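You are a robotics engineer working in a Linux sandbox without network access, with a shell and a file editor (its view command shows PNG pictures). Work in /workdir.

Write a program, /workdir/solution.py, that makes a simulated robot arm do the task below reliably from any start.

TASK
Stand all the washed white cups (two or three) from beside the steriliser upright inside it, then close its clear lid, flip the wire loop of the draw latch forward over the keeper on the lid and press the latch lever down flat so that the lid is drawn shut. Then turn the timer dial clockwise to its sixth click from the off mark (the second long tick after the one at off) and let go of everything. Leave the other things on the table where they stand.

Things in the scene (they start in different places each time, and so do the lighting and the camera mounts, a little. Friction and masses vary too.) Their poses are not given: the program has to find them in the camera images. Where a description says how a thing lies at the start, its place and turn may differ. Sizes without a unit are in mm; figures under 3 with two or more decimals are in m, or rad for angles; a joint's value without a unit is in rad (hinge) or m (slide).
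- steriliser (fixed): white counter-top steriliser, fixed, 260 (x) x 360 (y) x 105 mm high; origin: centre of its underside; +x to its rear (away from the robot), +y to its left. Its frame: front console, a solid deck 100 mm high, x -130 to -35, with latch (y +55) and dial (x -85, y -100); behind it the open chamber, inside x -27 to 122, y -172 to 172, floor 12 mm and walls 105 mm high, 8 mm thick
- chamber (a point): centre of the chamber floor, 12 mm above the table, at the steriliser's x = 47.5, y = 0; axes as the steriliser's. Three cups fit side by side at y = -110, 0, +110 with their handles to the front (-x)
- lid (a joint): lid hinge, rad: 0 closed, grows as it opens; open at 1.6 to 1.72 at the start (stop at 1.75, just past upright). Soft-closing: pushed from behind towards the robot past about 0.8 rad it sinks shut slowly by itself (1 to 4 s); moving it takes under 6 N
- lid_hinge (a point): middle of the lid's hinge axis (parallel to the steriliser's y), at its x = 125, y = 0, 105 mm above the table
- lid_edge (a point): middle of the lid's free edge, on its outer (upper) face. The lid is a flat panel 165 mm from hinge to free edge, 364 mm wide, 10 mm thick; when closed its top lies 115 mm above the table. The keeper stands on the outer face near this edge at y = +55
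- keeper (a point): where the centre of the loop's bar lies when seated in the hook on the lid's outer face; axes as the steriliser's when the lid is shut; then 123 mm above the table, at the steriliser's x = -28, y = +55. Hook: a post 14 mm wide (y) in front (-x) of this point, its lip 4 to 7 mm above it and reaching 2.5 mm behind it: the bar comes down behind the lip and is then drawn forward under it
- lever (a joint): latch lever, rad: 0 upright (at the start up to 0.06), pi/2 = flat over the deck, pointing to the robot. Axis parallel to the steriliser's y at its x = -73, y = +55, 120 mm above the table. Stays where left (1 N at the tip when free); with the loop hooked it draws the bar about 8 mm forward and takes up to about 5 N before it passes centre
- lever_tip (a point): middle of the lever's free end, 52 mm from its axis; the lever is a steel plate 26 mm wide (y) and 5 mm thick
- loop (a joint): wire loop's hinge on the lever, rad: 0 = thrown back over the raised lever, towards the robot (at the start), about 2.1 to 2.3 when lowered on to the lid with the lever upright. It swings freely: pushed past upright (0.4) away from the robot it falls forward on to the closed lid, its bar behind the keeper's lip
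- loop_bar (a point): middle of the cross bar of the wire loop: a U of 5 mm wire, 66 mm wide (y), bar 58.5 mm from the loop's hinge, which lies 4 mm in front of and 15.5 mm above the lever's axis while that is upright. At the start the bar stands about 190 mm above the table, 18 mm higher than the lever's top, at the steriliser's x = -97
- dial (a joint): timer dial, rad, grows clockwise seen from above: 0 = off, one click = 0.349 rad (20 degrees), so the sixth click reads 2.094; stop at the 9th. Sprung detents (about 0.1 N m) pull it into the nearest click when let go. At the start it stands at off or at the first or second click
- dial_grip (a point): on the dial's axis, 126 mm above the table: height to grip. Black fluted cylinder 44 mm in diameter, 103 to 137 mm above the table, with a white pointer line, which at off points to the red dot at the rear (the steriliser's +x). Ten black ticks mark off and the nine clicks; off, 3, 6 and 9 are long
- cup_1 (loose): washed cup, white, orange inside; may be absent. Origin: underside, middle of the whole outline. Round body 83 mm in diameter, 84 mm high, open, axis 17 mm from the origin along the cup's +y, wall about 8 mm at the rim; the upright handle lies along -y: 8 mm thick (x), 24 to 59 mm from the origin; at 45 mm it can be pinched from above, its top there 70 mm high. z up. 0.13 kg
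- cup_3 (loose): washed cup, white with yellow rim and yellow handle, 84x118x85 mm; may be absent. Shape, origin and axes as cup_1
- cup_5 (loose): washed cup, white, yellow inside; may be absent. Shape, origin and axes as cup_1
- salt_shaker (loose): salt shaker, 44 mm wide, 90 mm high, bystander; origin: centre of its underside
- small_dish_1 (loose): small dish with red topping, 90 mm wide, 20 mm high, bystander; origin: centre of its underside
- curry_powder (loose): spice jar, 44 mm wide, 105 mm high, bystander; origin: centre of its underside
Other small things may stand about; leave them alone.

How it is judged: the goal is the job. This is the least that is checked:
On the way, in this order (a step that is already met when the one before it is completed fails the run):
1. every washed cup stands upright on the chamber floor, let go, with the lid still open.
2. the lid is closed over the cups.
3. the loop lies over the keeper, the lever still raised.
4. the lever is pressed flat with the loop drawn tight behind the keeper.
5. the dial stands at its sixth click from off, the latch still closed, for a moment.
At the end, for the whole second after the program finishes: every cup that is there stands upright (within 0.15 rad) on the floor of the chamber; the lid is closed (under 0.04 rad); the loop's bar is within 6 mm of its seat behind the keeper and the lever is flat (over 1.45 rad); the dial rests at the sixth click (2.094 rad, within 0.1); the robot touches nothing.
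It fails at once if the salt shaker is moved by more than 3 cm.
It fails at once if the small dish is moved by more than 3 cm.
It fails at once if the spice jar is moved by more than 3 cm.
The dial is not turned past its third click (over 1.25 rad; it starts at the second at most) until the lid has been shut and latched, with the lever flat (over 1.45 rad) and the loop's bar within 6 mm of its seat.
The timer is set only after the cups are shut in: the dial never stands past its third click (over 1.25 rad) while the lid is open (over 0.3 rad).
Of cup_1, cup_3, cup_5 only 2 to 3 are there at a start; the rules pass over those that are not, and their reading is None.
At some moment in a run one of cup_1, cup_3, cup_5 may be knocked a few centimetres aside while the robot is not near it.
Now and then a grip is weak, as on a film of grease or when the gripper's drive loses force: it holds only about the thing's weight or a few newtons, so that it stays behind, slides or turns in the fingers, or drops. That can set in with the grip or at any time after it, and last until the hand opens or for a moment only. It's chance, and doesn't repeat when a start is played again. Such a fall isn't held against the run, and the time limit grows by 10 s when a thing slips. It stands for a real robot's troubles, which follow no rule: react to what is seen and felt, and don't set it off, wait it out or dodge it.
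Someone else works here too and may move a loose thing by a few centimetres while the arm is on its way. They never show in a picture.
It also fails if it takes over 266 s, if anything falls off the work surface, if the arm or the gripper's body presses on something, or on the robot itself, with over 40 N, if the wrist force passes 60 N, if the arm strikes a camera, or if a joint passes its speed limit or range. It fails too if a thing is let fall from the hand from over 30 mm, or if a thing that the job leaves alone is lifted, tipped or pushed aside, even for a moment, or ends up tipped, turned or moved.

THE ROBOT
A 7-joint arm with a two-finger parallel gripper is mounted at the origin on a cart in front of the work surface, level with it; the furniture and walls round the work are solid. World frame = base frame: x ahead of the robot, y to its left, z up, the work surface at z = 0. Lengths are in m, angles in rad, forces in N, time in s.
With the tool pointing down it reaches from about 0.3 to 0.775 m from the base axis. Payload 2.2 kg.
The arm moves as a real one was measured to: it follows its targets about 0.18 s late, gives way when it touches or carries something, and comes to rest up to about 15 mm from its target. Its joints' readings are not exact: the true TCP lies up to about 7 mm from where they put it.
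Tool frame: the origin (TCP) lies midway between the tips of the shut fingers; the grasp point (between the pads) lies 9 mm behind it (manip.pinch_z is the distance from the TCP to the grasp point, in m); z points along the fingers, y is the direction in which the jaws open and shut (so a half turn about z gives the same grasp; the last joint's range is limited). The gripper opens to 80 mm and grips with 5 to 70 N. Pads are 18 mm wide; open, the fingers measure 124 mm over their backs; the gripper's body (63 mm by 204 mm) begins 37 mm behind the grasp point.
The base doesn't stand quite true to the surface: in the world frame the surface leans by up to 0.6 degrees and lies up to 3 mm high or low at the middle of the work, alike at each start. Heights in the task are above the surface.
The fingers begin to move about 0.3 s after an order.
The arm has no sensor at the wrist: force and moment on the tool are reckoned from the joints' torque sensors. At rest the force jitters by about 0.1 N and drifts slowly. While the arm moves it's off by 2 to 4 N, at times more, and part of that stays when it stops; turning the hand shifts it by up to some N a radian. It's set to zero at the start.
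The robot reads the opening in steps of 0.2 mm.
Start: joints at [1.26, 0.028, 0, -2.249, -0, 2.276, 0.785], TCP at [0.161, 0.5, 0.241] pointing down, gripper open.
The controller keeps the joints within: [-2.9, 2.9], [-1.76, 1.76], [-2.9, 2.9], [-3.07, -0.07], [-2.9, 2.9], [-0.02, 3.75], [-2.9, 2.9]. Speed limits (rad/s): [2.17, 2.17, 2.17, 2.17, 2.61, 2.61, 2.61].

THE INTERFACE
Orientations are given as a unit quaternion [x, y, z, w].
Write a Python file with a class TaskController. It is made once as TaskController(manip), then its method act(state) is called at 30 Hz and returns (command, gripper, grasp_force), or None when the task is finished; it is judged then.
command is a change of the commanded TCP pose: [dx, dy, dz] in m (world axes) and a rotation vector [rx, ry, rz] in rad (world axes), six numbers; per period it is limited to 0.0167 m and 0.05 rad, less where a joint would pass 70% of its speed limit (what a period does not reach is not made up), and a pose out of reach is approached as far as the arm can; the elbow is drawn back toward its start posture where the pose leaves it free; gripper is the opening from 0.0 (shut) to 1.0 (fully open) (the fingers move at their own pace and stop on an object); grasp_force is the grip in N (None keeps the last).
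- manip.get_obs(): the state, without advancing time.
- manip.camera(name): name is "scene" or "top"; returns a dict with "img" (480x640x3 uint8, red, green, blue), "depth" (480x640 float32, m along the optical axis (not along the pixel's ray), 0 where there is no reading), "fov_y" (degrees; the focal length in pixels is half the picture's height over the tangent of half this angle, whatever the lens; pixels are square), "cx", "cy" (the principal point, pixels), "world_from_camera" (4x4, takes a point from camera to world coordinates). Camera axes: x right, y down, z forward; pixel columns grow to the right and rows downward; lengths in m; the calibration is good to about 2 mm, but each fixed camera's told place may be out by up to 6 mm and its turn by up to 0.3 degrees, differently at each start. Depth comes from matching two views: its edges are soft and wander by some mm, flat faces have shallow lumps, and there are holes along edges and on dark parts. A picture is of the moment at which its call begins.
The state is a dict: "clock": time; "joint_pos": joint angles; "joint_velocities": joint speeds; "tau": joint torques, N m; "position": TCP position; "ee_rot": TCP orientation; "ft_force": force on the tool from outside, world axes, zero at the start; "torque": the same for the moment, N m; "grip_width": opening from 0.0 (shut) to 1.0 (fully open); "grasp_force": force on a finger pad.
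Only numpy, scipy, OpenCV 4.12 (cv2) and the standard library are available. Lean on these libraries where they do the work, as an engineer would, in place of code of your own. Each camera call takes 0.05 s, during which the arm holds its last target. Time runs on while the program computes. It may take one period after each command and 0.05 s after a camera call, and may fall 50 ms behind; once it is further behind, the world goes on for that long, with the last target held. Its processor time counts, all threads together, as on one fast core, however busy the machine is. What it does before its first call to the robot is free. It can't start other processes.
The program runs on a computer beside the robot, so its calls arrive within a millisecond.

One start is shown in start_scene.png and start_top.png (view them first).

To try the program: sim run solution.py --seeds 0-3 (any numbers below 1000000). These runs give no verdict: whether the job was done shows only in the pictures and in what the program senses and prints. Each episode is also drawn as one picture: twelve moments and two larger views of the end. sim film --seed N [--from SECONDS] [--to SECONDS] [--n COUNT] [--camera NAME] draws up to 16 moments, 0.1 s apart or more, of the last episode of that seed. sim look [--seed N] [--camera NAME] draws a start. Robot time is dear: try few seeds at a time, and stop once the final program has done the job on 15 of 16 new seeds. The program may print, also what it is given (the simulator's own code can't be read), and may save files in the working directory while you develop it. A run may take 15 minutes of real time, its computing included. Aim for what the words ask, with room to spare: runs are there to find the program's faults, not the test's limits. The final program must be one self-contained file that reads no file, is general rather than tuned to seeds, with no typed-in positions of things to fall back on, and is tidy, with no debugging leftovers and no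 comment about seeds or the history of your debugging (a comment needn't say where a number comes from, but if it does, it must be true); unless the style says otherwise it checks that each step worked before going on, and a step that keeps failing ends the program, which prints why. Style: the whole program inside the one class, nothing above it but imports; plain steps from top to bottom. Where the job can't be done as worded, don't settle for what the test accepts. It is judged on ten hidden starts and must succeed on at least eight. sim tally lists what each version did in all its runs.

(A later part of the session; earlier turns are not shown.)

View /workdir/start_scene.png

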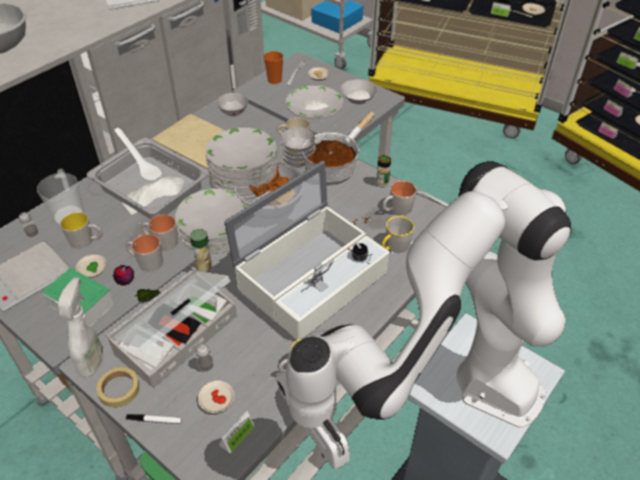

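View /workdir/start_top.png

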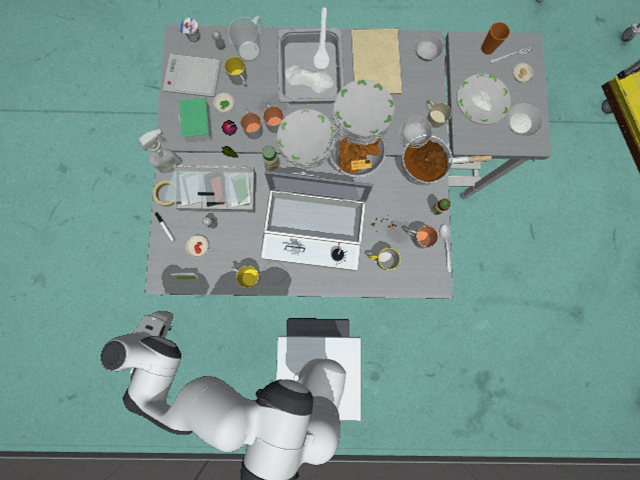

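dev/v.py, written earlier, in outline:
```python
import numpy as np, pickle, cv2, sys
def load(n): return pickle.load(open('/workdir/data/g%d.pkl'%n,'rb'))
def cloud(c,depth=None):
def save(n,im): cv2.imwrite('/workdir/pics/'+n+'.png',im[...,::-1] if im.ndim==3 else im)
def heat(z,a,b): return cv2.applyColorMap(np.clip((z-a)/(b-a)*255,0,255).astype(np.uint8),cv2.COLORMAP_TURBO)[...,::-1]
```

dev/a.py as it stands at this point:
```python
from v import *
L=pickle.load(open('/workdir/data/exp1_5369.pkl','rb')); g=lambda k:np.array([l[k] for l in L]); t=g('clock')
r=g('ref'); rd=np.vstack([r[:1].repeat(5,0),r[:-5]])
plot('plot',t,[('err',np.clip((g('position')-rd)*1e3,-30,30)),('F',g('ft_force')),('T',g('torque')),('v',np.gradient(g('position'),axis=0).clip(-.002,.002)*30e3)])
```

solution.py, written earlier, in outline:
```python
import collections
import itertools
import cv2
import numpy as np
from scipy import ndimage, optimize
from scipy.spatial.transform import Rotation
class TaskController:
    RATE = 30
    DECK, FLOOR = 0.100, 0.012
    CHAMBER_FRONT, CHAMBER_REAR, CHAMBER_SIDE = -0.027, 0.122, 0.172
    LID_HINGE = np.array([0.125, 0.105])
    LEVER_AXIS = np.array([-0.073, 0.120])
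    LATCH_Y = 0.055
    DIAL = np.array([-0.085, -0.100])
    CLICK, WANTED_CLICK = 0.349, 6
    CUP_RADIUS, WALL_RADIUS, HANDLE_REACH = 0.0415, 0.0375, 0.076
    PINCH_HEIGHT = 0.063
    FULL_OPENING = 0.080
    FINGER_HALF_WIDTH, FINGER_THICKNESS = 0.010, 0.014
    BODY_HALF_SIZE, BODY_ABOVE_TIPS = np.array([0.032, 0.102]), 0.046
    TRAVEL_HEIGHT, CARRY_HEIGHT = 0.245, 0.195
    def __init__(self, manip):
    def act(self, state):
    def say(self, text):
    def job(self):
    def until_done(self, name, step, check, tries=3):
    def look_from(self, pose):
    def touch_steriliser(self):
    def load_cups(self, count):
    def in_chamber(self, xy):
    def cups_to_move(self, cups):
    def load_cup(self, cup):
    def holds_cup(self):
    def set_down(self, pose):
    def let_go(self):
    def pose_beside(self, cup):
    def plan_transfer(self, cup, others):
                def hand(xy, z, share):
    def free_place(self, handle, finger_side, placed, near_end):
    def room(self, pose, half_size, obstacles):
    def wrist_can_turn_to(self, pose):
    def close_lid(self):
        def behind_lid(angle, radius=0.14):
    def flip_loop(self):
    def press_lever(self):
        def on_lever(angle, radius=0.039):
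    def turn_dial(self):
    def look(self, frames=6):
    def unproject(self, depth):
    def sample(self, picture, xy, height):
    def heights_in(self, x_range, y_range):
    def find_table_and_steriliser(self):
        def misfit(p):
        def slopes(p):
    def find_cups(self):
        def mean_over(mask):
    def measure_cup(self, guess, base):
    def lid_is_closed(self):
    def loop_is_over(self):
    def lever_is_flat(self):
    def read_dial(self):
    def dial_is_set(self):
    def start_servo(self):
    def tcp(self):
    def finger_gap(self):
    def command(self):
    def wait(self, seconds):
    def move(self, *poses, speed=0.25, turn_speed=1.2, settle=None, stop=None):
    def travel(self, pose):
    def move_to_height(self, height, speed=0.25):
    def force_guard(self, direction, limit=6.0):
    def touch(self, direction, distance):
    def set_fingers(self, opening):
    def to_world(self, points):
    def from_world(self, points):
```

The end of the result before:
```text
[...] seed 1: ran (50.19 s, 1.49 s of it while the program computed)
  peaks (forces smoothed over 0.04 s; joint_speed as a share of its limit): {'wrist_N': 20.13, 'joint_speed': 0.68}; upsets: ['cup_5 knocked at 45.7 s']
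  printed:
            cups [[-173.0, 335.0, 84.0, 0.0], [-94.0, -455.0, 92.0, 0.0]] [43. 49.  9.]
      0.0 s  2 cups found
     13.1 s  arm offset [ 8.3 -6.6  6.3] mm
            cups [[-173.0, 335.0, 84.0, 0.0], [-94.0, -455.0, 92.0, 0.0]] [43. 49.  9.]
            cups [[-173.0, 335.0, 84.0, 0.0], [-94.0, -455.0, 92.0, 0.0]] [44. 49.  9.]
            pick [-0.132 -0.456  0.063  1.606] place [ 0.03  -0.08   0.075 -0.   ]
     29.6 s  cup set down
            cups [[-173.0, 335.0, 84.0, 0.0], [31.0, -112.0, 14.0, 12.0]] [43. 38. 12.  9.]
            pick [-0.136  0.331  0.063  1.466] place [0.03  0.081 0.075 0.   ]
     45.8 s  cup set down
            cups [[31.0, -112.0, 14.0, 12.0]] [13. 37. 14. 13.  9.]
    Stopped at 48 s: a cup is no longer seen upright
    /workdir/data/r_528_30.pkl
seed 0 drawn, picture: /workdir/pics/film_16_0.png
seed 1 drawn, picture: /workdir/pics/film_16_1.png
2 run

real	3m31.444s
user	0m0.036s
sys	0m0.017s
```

```bash
cd /workdir/dev; cat > rv.py <<'E'
import sys; sys.path.insert(0,'/workdir')
from v import *
import solution
def ctl(name,i):
    d=pickle.load(open('/workdir/data/r_%s.pkl'%name,'rb')) if isinstance(name,str) else name
    c=solution.TaskController(None); c.__dict__.update(d['attr']); l=d['looks'][i]; c.depth,c.valid,c.grey=l['depth'],l['valid'],l['grey']; c.points=c.unproject(c.depth); c.state={'clock':l['t']}; c.l=l; return c
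def tile(c,box=(-.16,.16,-.22,.22),cell=.001,h=.1,rng=(0,.2)):
    G=c.grid(*box,cell)[::-1,::-1]
    a=c.sample(c.l['img'],G,h).astype(np.uint8); cv2.putText(a,'%.0f'%c.l['t'],(3,15),0,.5,(255,0,0))
    return np.vstack([a,heat(c.sample(c.points[...,2],G,h),*rng)])
if __name__=='__main__':
    rows=[]
    for a in sys.argv[1:]:
        n,idx=a.split(':'); d=pickle.load(open('/workdir/data/r_%s.pkl'%n,'rb'))
        rows+= [tile(ctl(d,int(i))) for i in idx.split(',')]
    while len(rows)%4 and len(rows)>4: rows.append(rows[0]*0)
    save('all',np.vstack([np.hstack(rows[i:i+4]) for i in range(0,len(rows),4)]))
E
python3 rv.py 536_20:2,3,4,5,6,7,8 528_30:3
```

View /workdir/pics/all.png

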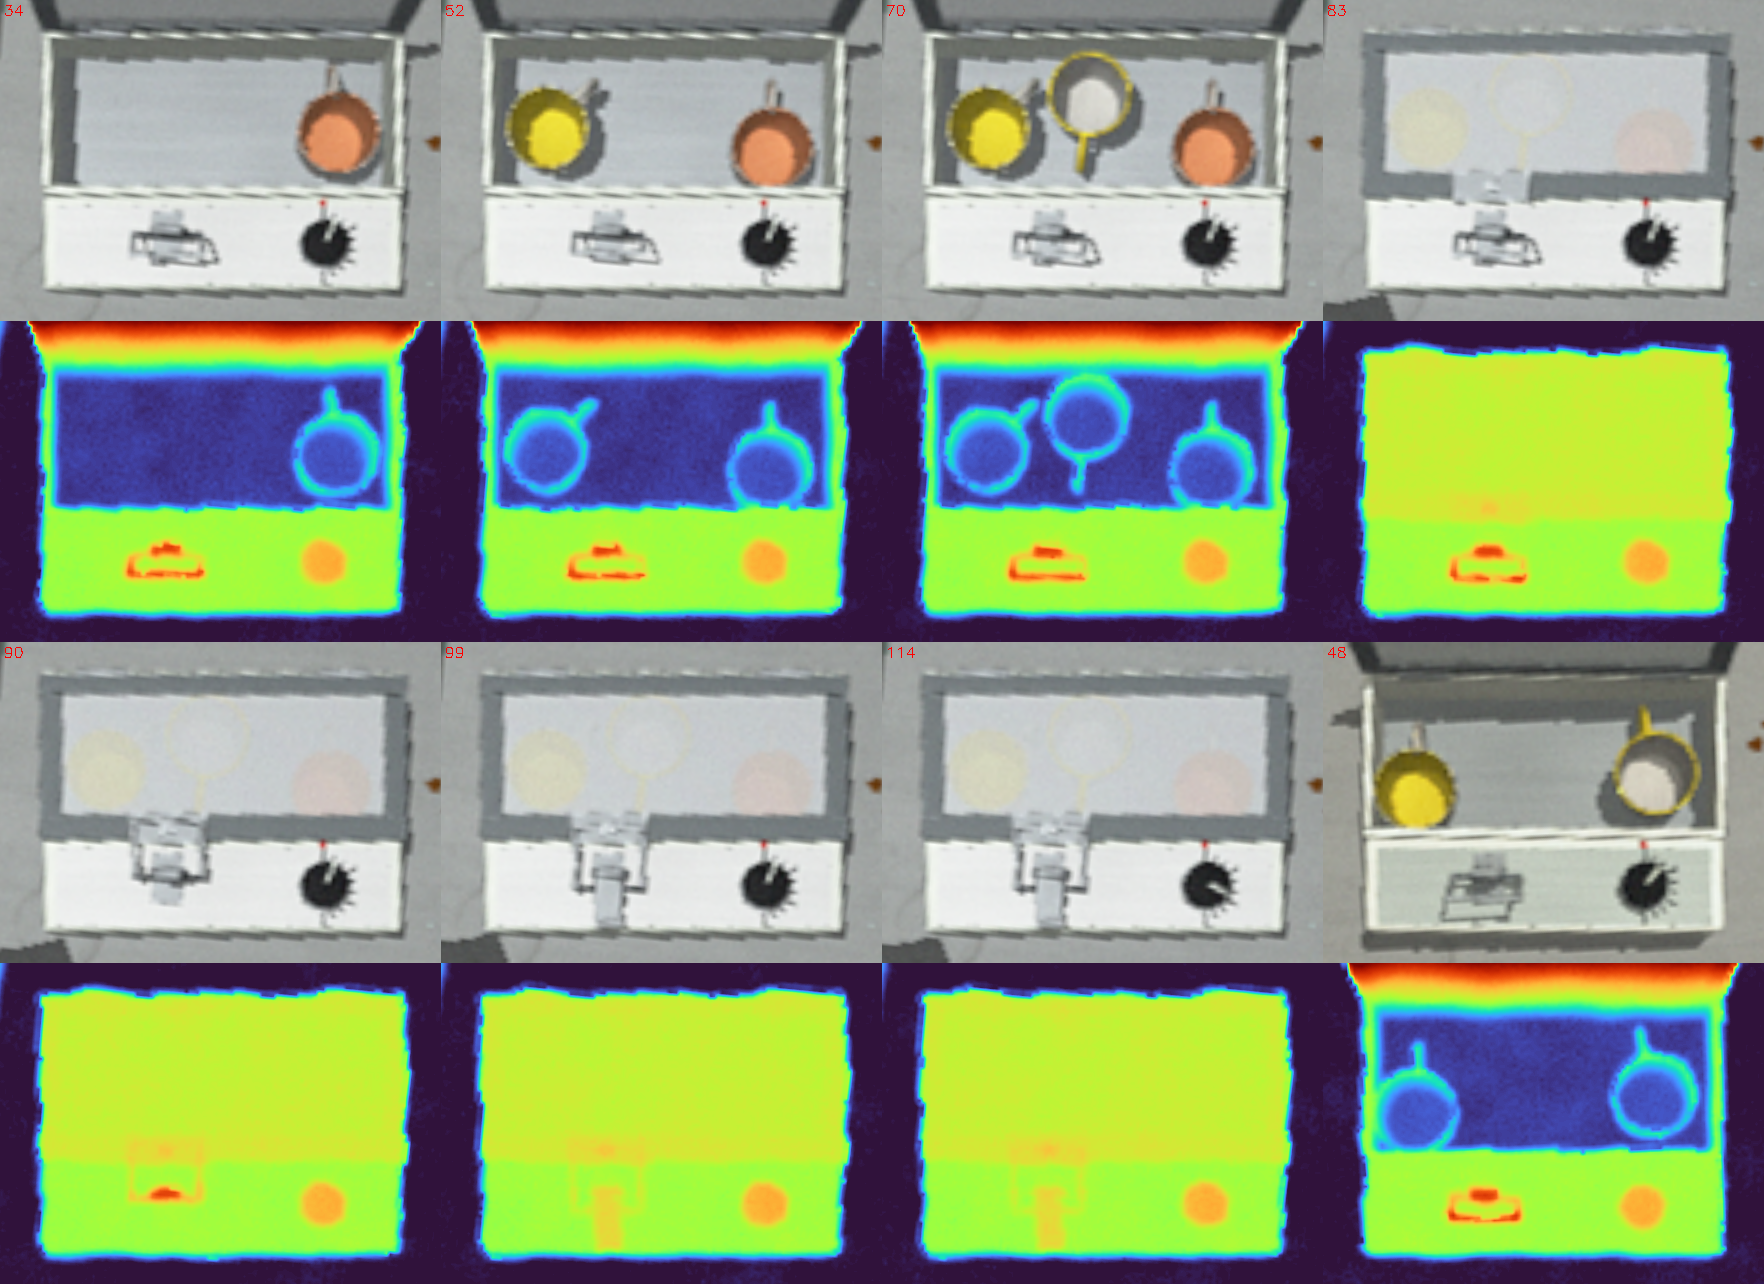

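```bash
cd /workdir/dev; cat > pl.py <<'E'
from v import *
d=pickle.load(open('/workdir/data/r_%s.pkl'%sys.argv[1],'rb')); a,b=map(float,sys.argv[2:4])
L=[l for l in d['log'] if a<=l['clock']<=b]; g=lambda k:np.array([l[k] for l in L]); t=g('clock')
plot('plot',t,[('tcp',g('tcp')[:,:3].clip(-.25,.3)*1e3),('err',((g('tcp')-g('target'))[:,:3]*1e3).clip(-15,15)),('F',g('ft_force')),('T',g('torque')),('trim',g('trim')[:,:3]*1e3),('gap,force',np.c_[(g('grip_width')*80).clip(0,50),g('grasp_force')])],H=220)
E
python3 pl.py 536_20 72 112; cp ../pics/plot.png ../pics/plot2.png;  python3 pl.py 536_20 0 34
cat > a.py <<'E'
from rv import *
for i in (5,6,7,8):
    c=ctl('536_20',i)
    print(i,[ (round(np.median(h),4),round(np.percentile(h,90),4),round(h.max(),4),len(h)) for h in (c.heights_in((-.115,-.088),(.02,.09)),c.heights_in((-.066,-.046),(.02,.03)),c.heights_in((-.066,-.046),(.08,.09)),c.heights_in((-.066,-.046),(-.03,.0)),c.heights_in((-.12,-.095),(.047,.063)),c.heights_in((-.085,-.06),(.045,.065)))])
E
python3 a.py | sed 's/np.float64//g'
```

View /workdir/pics/plot2.png

View /workdir/pics/plot.png

```text
5 [((0.1124), (0.1515), (0.1718), 143), ((0.1012), (0.1032), (0.1066), 15), ((0.0997), (0.1008), (0.1013), 18), ((0.0994), (0.1011), (0.1023), 43), ((0.1056), (0.1425), (0.1626), 32), ((0.1453), (0.1681), (0.1699), 38)]
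6 [((0.1004), (0.1026), (0.1035), 140), ((0.1085), (0.1194), (0.125), 14), ((0.1038), (0.1157), (0.1166), 17), ((0.099), (0.1008), (0.1023), 43), ((0.1006), (0.1026), (0.1034), 28), ((0.1381), (0.168), (0.1703), 37)]
7 [((0.1082), (0.1224), (0.1246), 148), ((0.1058), (0.1137), (0.1143), 15), ((0.1046), (0.1106), (0.1126), 17), ((0.0998), (0.1014), (0.1023), 43), ((0.1218), (0.1235), (0.1238), 30), ((0.1212), (0.1237), (0.1243), 39)]
8 [((0.1062), (0.1221), (0.1254), 146), ((0.1088), (0.1132), (0.1156), 16), ((0.1033), (0.1103), (0.1112), 18), ((0.0997), (0.1014), (0.1029), 43), ((0.1216), (0.1242), (0.1254), 30), ((0.1201), (0.1231), (0.1253), 39)]
```

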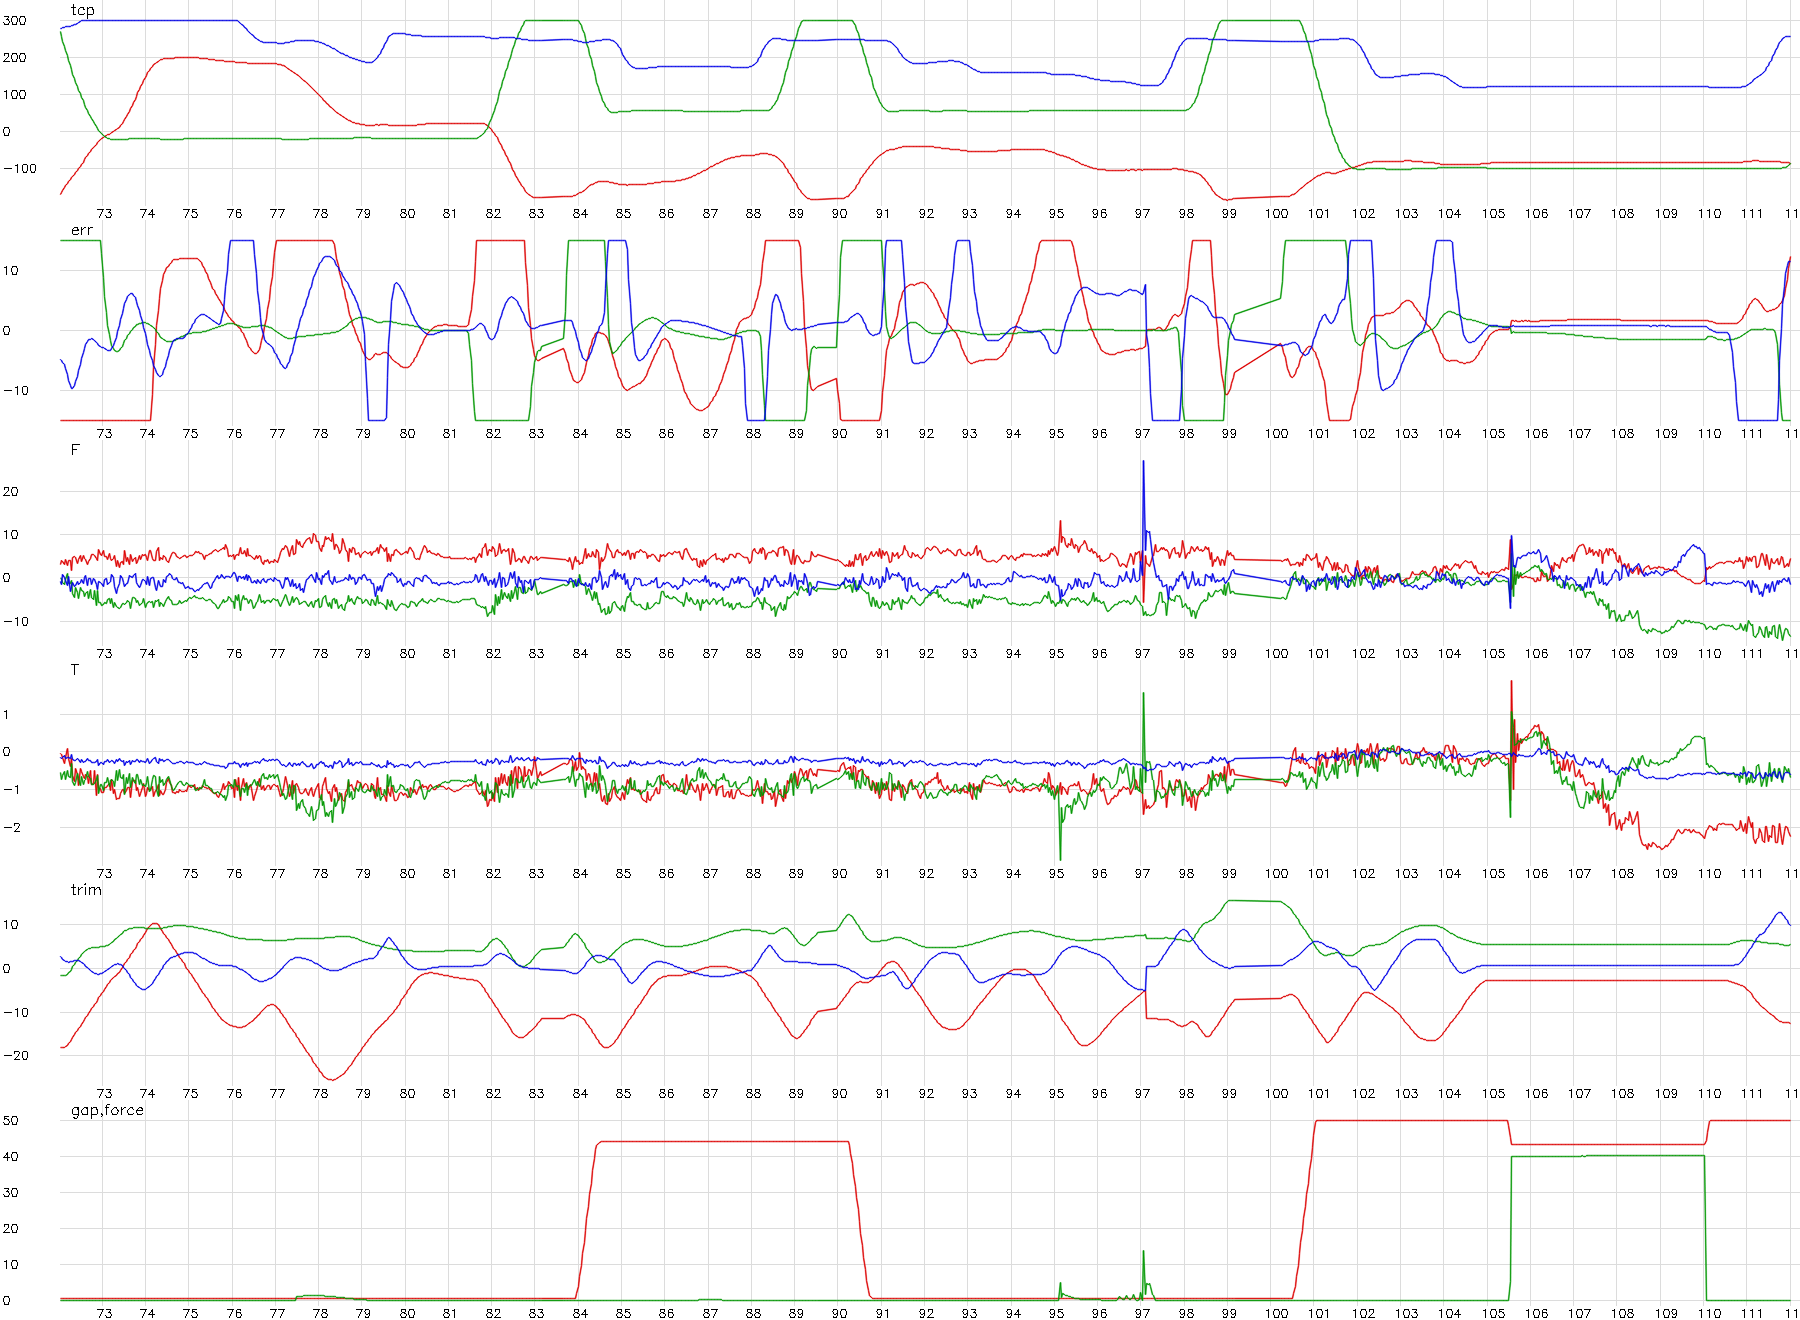

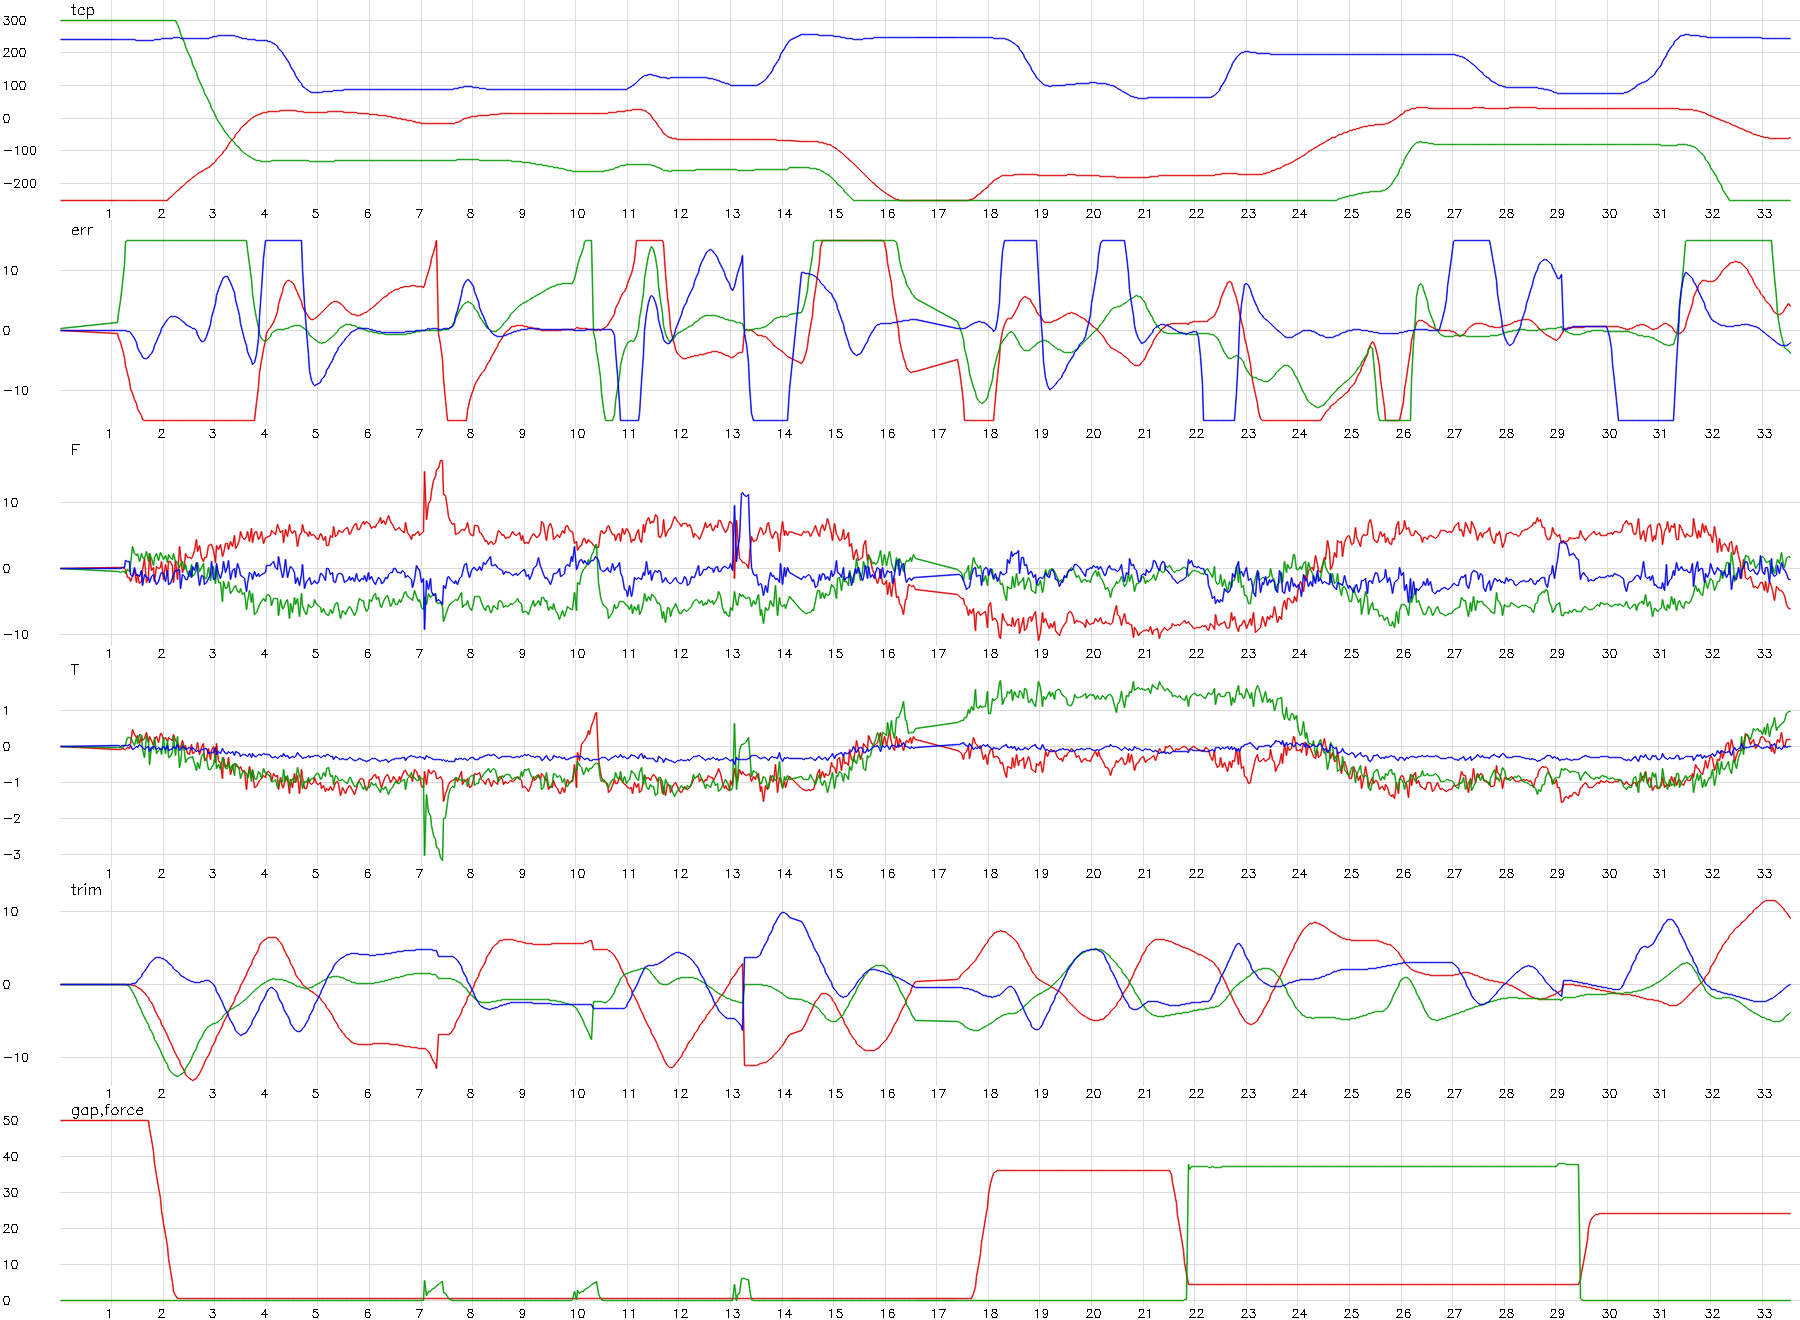

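```bash
cd /workdir/dev; cat > a.py <<'E'
from rv import *
d=pickle.load(open('/workdir/data/r_536_20.pkl','rb'))
for l in d['log']:
    if 94.9<l['clock']<97.2:
        p=l['tcp']; x,z=p[0]-.01+.073,p[2]-.12
        print('%.2f'%l['clock'],(p[:3]*1e3).round(1),'ang %.0f r %.0f'%(np.degrees(np.arctan2(-x,z)+np.arcsin(.0025/np.hypot(x,z))),np.hypot(x,z)*1e3),l['ft_force'].round(1),round(l['grasp_force'],2))
ims=[]
for i in (5,6,7):
    c=ctl(d,i); G=c.grid(-.14,.01,-.01,.12,.0003)[::-1,::-1]; a=c.sample(c.l['img'],G,.122); a=np.clip((a-80)*1.7,0,255).astype(np.uint8)
    for x in(-.028,-.021): cv2.line(a,(0,int((.01-x)/.0003)),(60,int((.01-x)/.0003)),(255,0,0))
    ims.append(np.vstack([a,cv2.resize(c.l['scene'][235:305,285:355],(a.shape[1],)*2,interpolation=cv2.INTER_CUBIC)]))
save('all',np.hstack(ims))
E
python3 a.py
```

View /workdir/pics/all.png

```text
94.93 [-55.8  55.1 154. ] ang -8 r 35 [ 6.7 -5.9 -0.3] 0.0
94.97 [-57.2  55.1 153.3] ang -6 r 34 [ 6.1 -5.2 -1. ] 0.0
95.00 [-58.7  55.  152.8] ang -3 r 33 [ 7.3 -5.9  0.4] 0.0
95.03 [-60.2  55.  152.4] ang -1 r 32 [ 6.5 -6.6 -1.4] 0.0
95.07 [-61.8  54.9 152.1] ang 2 r 32 [ 5.1 -5.7 -1.9] 0.0
95.10 [-63.5  54.9 151.9] ang 5 r 32 [ 6.2 -6.  -1.7] 0.0
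95.13 [-65.1  54.9 151.9] ang 8 r 32 [13.3 -4.9 -5.3] 4.77
95.17 [-65.2  54.9 152.5] ang 8 r 33 [ 8.1 -5.8 -2.8] 0.62
95.20 [-66.2  54.9 152.7] ang 10 r 33 [ 9.5 -5.  -4.3] 1.77
95.23 [-67.2  54.9 152.8] ang 12 r 33 [ 9.1 -5.2 -3.9] 1.44
95.27 [-68.5  54.9 152.8] ang 14 r 33 [ 7.7 -5.6 -3.2] 1.16
95.30 [-69.9  54.9 152.8] ang 16 r 33 [ 7.1 -6.5 -2.4] 1.28
95.33 [-71.4  54.9 152.7] ang 19 r 34 [ 7.9 -5.7 -1.4] 0.97
95.37 [-73.1  54.9 152.5] ang 22 r 34 [ 7.6 -5.2 -1.7] 0.9
95.40 [-74.9  54.9 152.3] ang 24 r 34 [ 9.  -4.7 -2.6] 0.77
95.43 [-76.8  54.9 152. ] ang 27 r 35 [ 7.2 -4.9 -1.9] 0.63
95.47 [-78.7  54.9 151.7] ang 30 r 35 [ 6.7 -4.7 -1.2] 0.54
95.50 [-80.7  54.9 151.3] ang 33 r 36 [ 7.6 -5.1 -0.2] 0.43
95.53 [-82.7  54.9 150.8] ang 36 r 37 [ 7.2 -4.6 -1.9] 0.34
95.57 [-84.7  54.9 150.3] ang 39 r 37 [ 5.9 -4.7 -0.1] 0.28
95.60 [-86.6  54.9 149.6] ang 42 r 38 [ 7.1 -5.6 -0.9] 0.24
95.63 [-88.5  54.9 148.9] ang 45 r 39 [ 7.4 -5.7 -1.9] 0.21
95.67 [-90.4  54.9 148.1] ang 48 r 39 [ 7.9 -5.2 -2.5] 0.19
95.70 [-92.1  54.9 147.3] ang 50 r 40 [ 8.6 -5.7 -1.1] 0.17
95.73 [-93.6  55.  146.4] ang 53 r 40 [ 7.8 -6.  -1.4] 0.16
95.77 [-95.1  55.  145.4] ang 55 r 41 [ 6.6 -6.3 -1. ] 0.16
95.80 [-96.4  55.  144.4] ang 57 r 41 [ 6.4 -6.  -2.1] 0.16
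95.83 [-97.5  55.  143.4] ang 59 r 42 [ 6.  -5.4 -1.8] 0.15
95.87 [-98.5  55.1 142.4] ang 61 r 42 [ 6.8 -5.2 -1. ] 0.15
95.90 [-99.5  55.1 141.4] ang 63 r 42 [ 5.7 -3.4  0.3] 0.09
95.93 [-100.4   55.1  140.5] ang 65 r 43 [ 6.1 -5.5  1.2] 0.05
95.97 [-101.2   55.1  139.7] ang 66 r 43 [ 5.7 -4.6  0.8] 0.03
96.00 [-101.9   55.1  138.9] ang 67 r 43 [ 4.8 -5.5  0.7] 0.01
96.03 [-102.6   55.1  138.2] ang 69 r 44 [ 5.1 -5.1  0.7] 0.0
96.07 [-103.2   55.1  137.6] ang 70 r 44 [ 3.8 -5.7 -0.6] 0.0
96.10 [-103.7   55.1  137.1] ang 70 r 44 [ 4.3 -6.  -1.2] 0.0
96.13 [-104.1   55.1  136.6] ang 71 r 44 [ 3.7 -5.5 -0.8] 0.0
96.17 [-104.4   55.1  136.3] ang 72 r 44 [ 4.1 -6.1 -1.6] 0.0
96.20 [-104.6   55.1  136. ] ang 72 r 45 [ 4.2 -7.3 -1.9] 0.0
96.23 [-104.8   55.1  135.7] ang 73 r 45 [ 4.4 -7.8 -1.5] 0.0
96.27 [-104.9   55.   135.5] ang 73 r 45 [ 4.7 -7.5 -2. ] 0.0
96.30 [-105.    55.   135.3] ang 73 r 45 [ 5.5 -7.2 -2. ] 0.0
96.33 [-105.1   55.   135.2] ang 73 r 45 [ 5.7 -6.7 -1.7] 0.0
96.37 [-105.1   55.   135.1] ang 74 r 45 [ 5.5 -6.6 -2.1] 0.0
96.40 [-105.    55.   134.9] ang 74 r 45 [ 5.2 -6.1 -2.3] 0.0
96.43 [-104.9   55.   134.7] ang 74 r 44 [ 4.8 -6.2 -1.7] 0.0
96.47 [-104.8   55.   134.5] ang 74 r 44 [ 4.3 -6.2 -1.9] 0.07
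96.50 [-104.7   55.   134.2] ang 74 r 44 [ 2.8 -5.5  0.5] 0.86
96.53 [-104.7   55.   134. ] ang 75 r 44 [ 2.7 -5.7  0.3] 0.78
96.57 [-104.7   55.   133.8] ang 75 r 44 [ 3.4 -5.3 -0.8] 0.07
96.60 [-104.6   55.   133.5] ang 75 r 44 [ 3.1 -5.3 -0.5] 0.0
96.63 [-104.5   55.   133. ] ang 76 r 44 [ 3.  -5.2 -0.4] 0.21
96.67 [-104.5   55.   132.5] ang 77 r 43 [ 2.4 -5.6  1.5] 1.22
96.70 [-104.6   55.   131.9] ang 77 r 43 [ 3.2 -5.1  0.1] 0.7
96.73 [-104.6   55.   131.4] ang 78 r 43 [ 4.8 -5.7 -0.2] 0.02
96.77 [-104.5   55.   130.7] ang 79 r 43 [ 5.7 -6.1 -1.1] 0.01
96.80 [-104.4   55.   129.8] ang 80 r 43 [ 4.7 -5.6  0.2] 0.58
96.83 [-104.5   55.   128.9] ang 81 r 42 [ 3.1 -5.4  2.3] 1.53
96.87 [-104.6   55.   128.1] ang 82 r 42 [ 5.8 -4.1 -0.5] 0.1
96.90 [-104.6   55.   127.1] ang 84 r 42 [ 5.3 -4.4 -0.7] 0.0
96.93 [-104.5   55.   126.1] ang 85 r 42 [ 5.9 -5.2 -0.8] 0.0
96.97 [-104.4   54.9  124.9] ang 87 r 42 [ 6.2 -5.5 -0.4] 0.08
97.00 [-104.5   54.9  123.8] ang 88 r 42 [ 3.6 -6.   3.8] 2.07
97.03 [-104.5   55.   122.8] ang 90 r 42 [ 6.3 -6.5  0.6] 0.0
97.07 [-104.4   54.9  122.1] ang 91 r 41 [-5.6 -8.8 27.2] 13.8
97.10 [-104.3   54.9  122.4] ang 90 r 41 [ 5.2 -7.8  6.4] 1.56
97.13 [-104.2   54.9  122.3] ang 90 r 41 [ 3.2 -8.7 10.9] 4.45
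97.17 [-104.2   54.9  122.3] ang 90 r 41 [ 3.2 -8.3 10.4] 4.31
```

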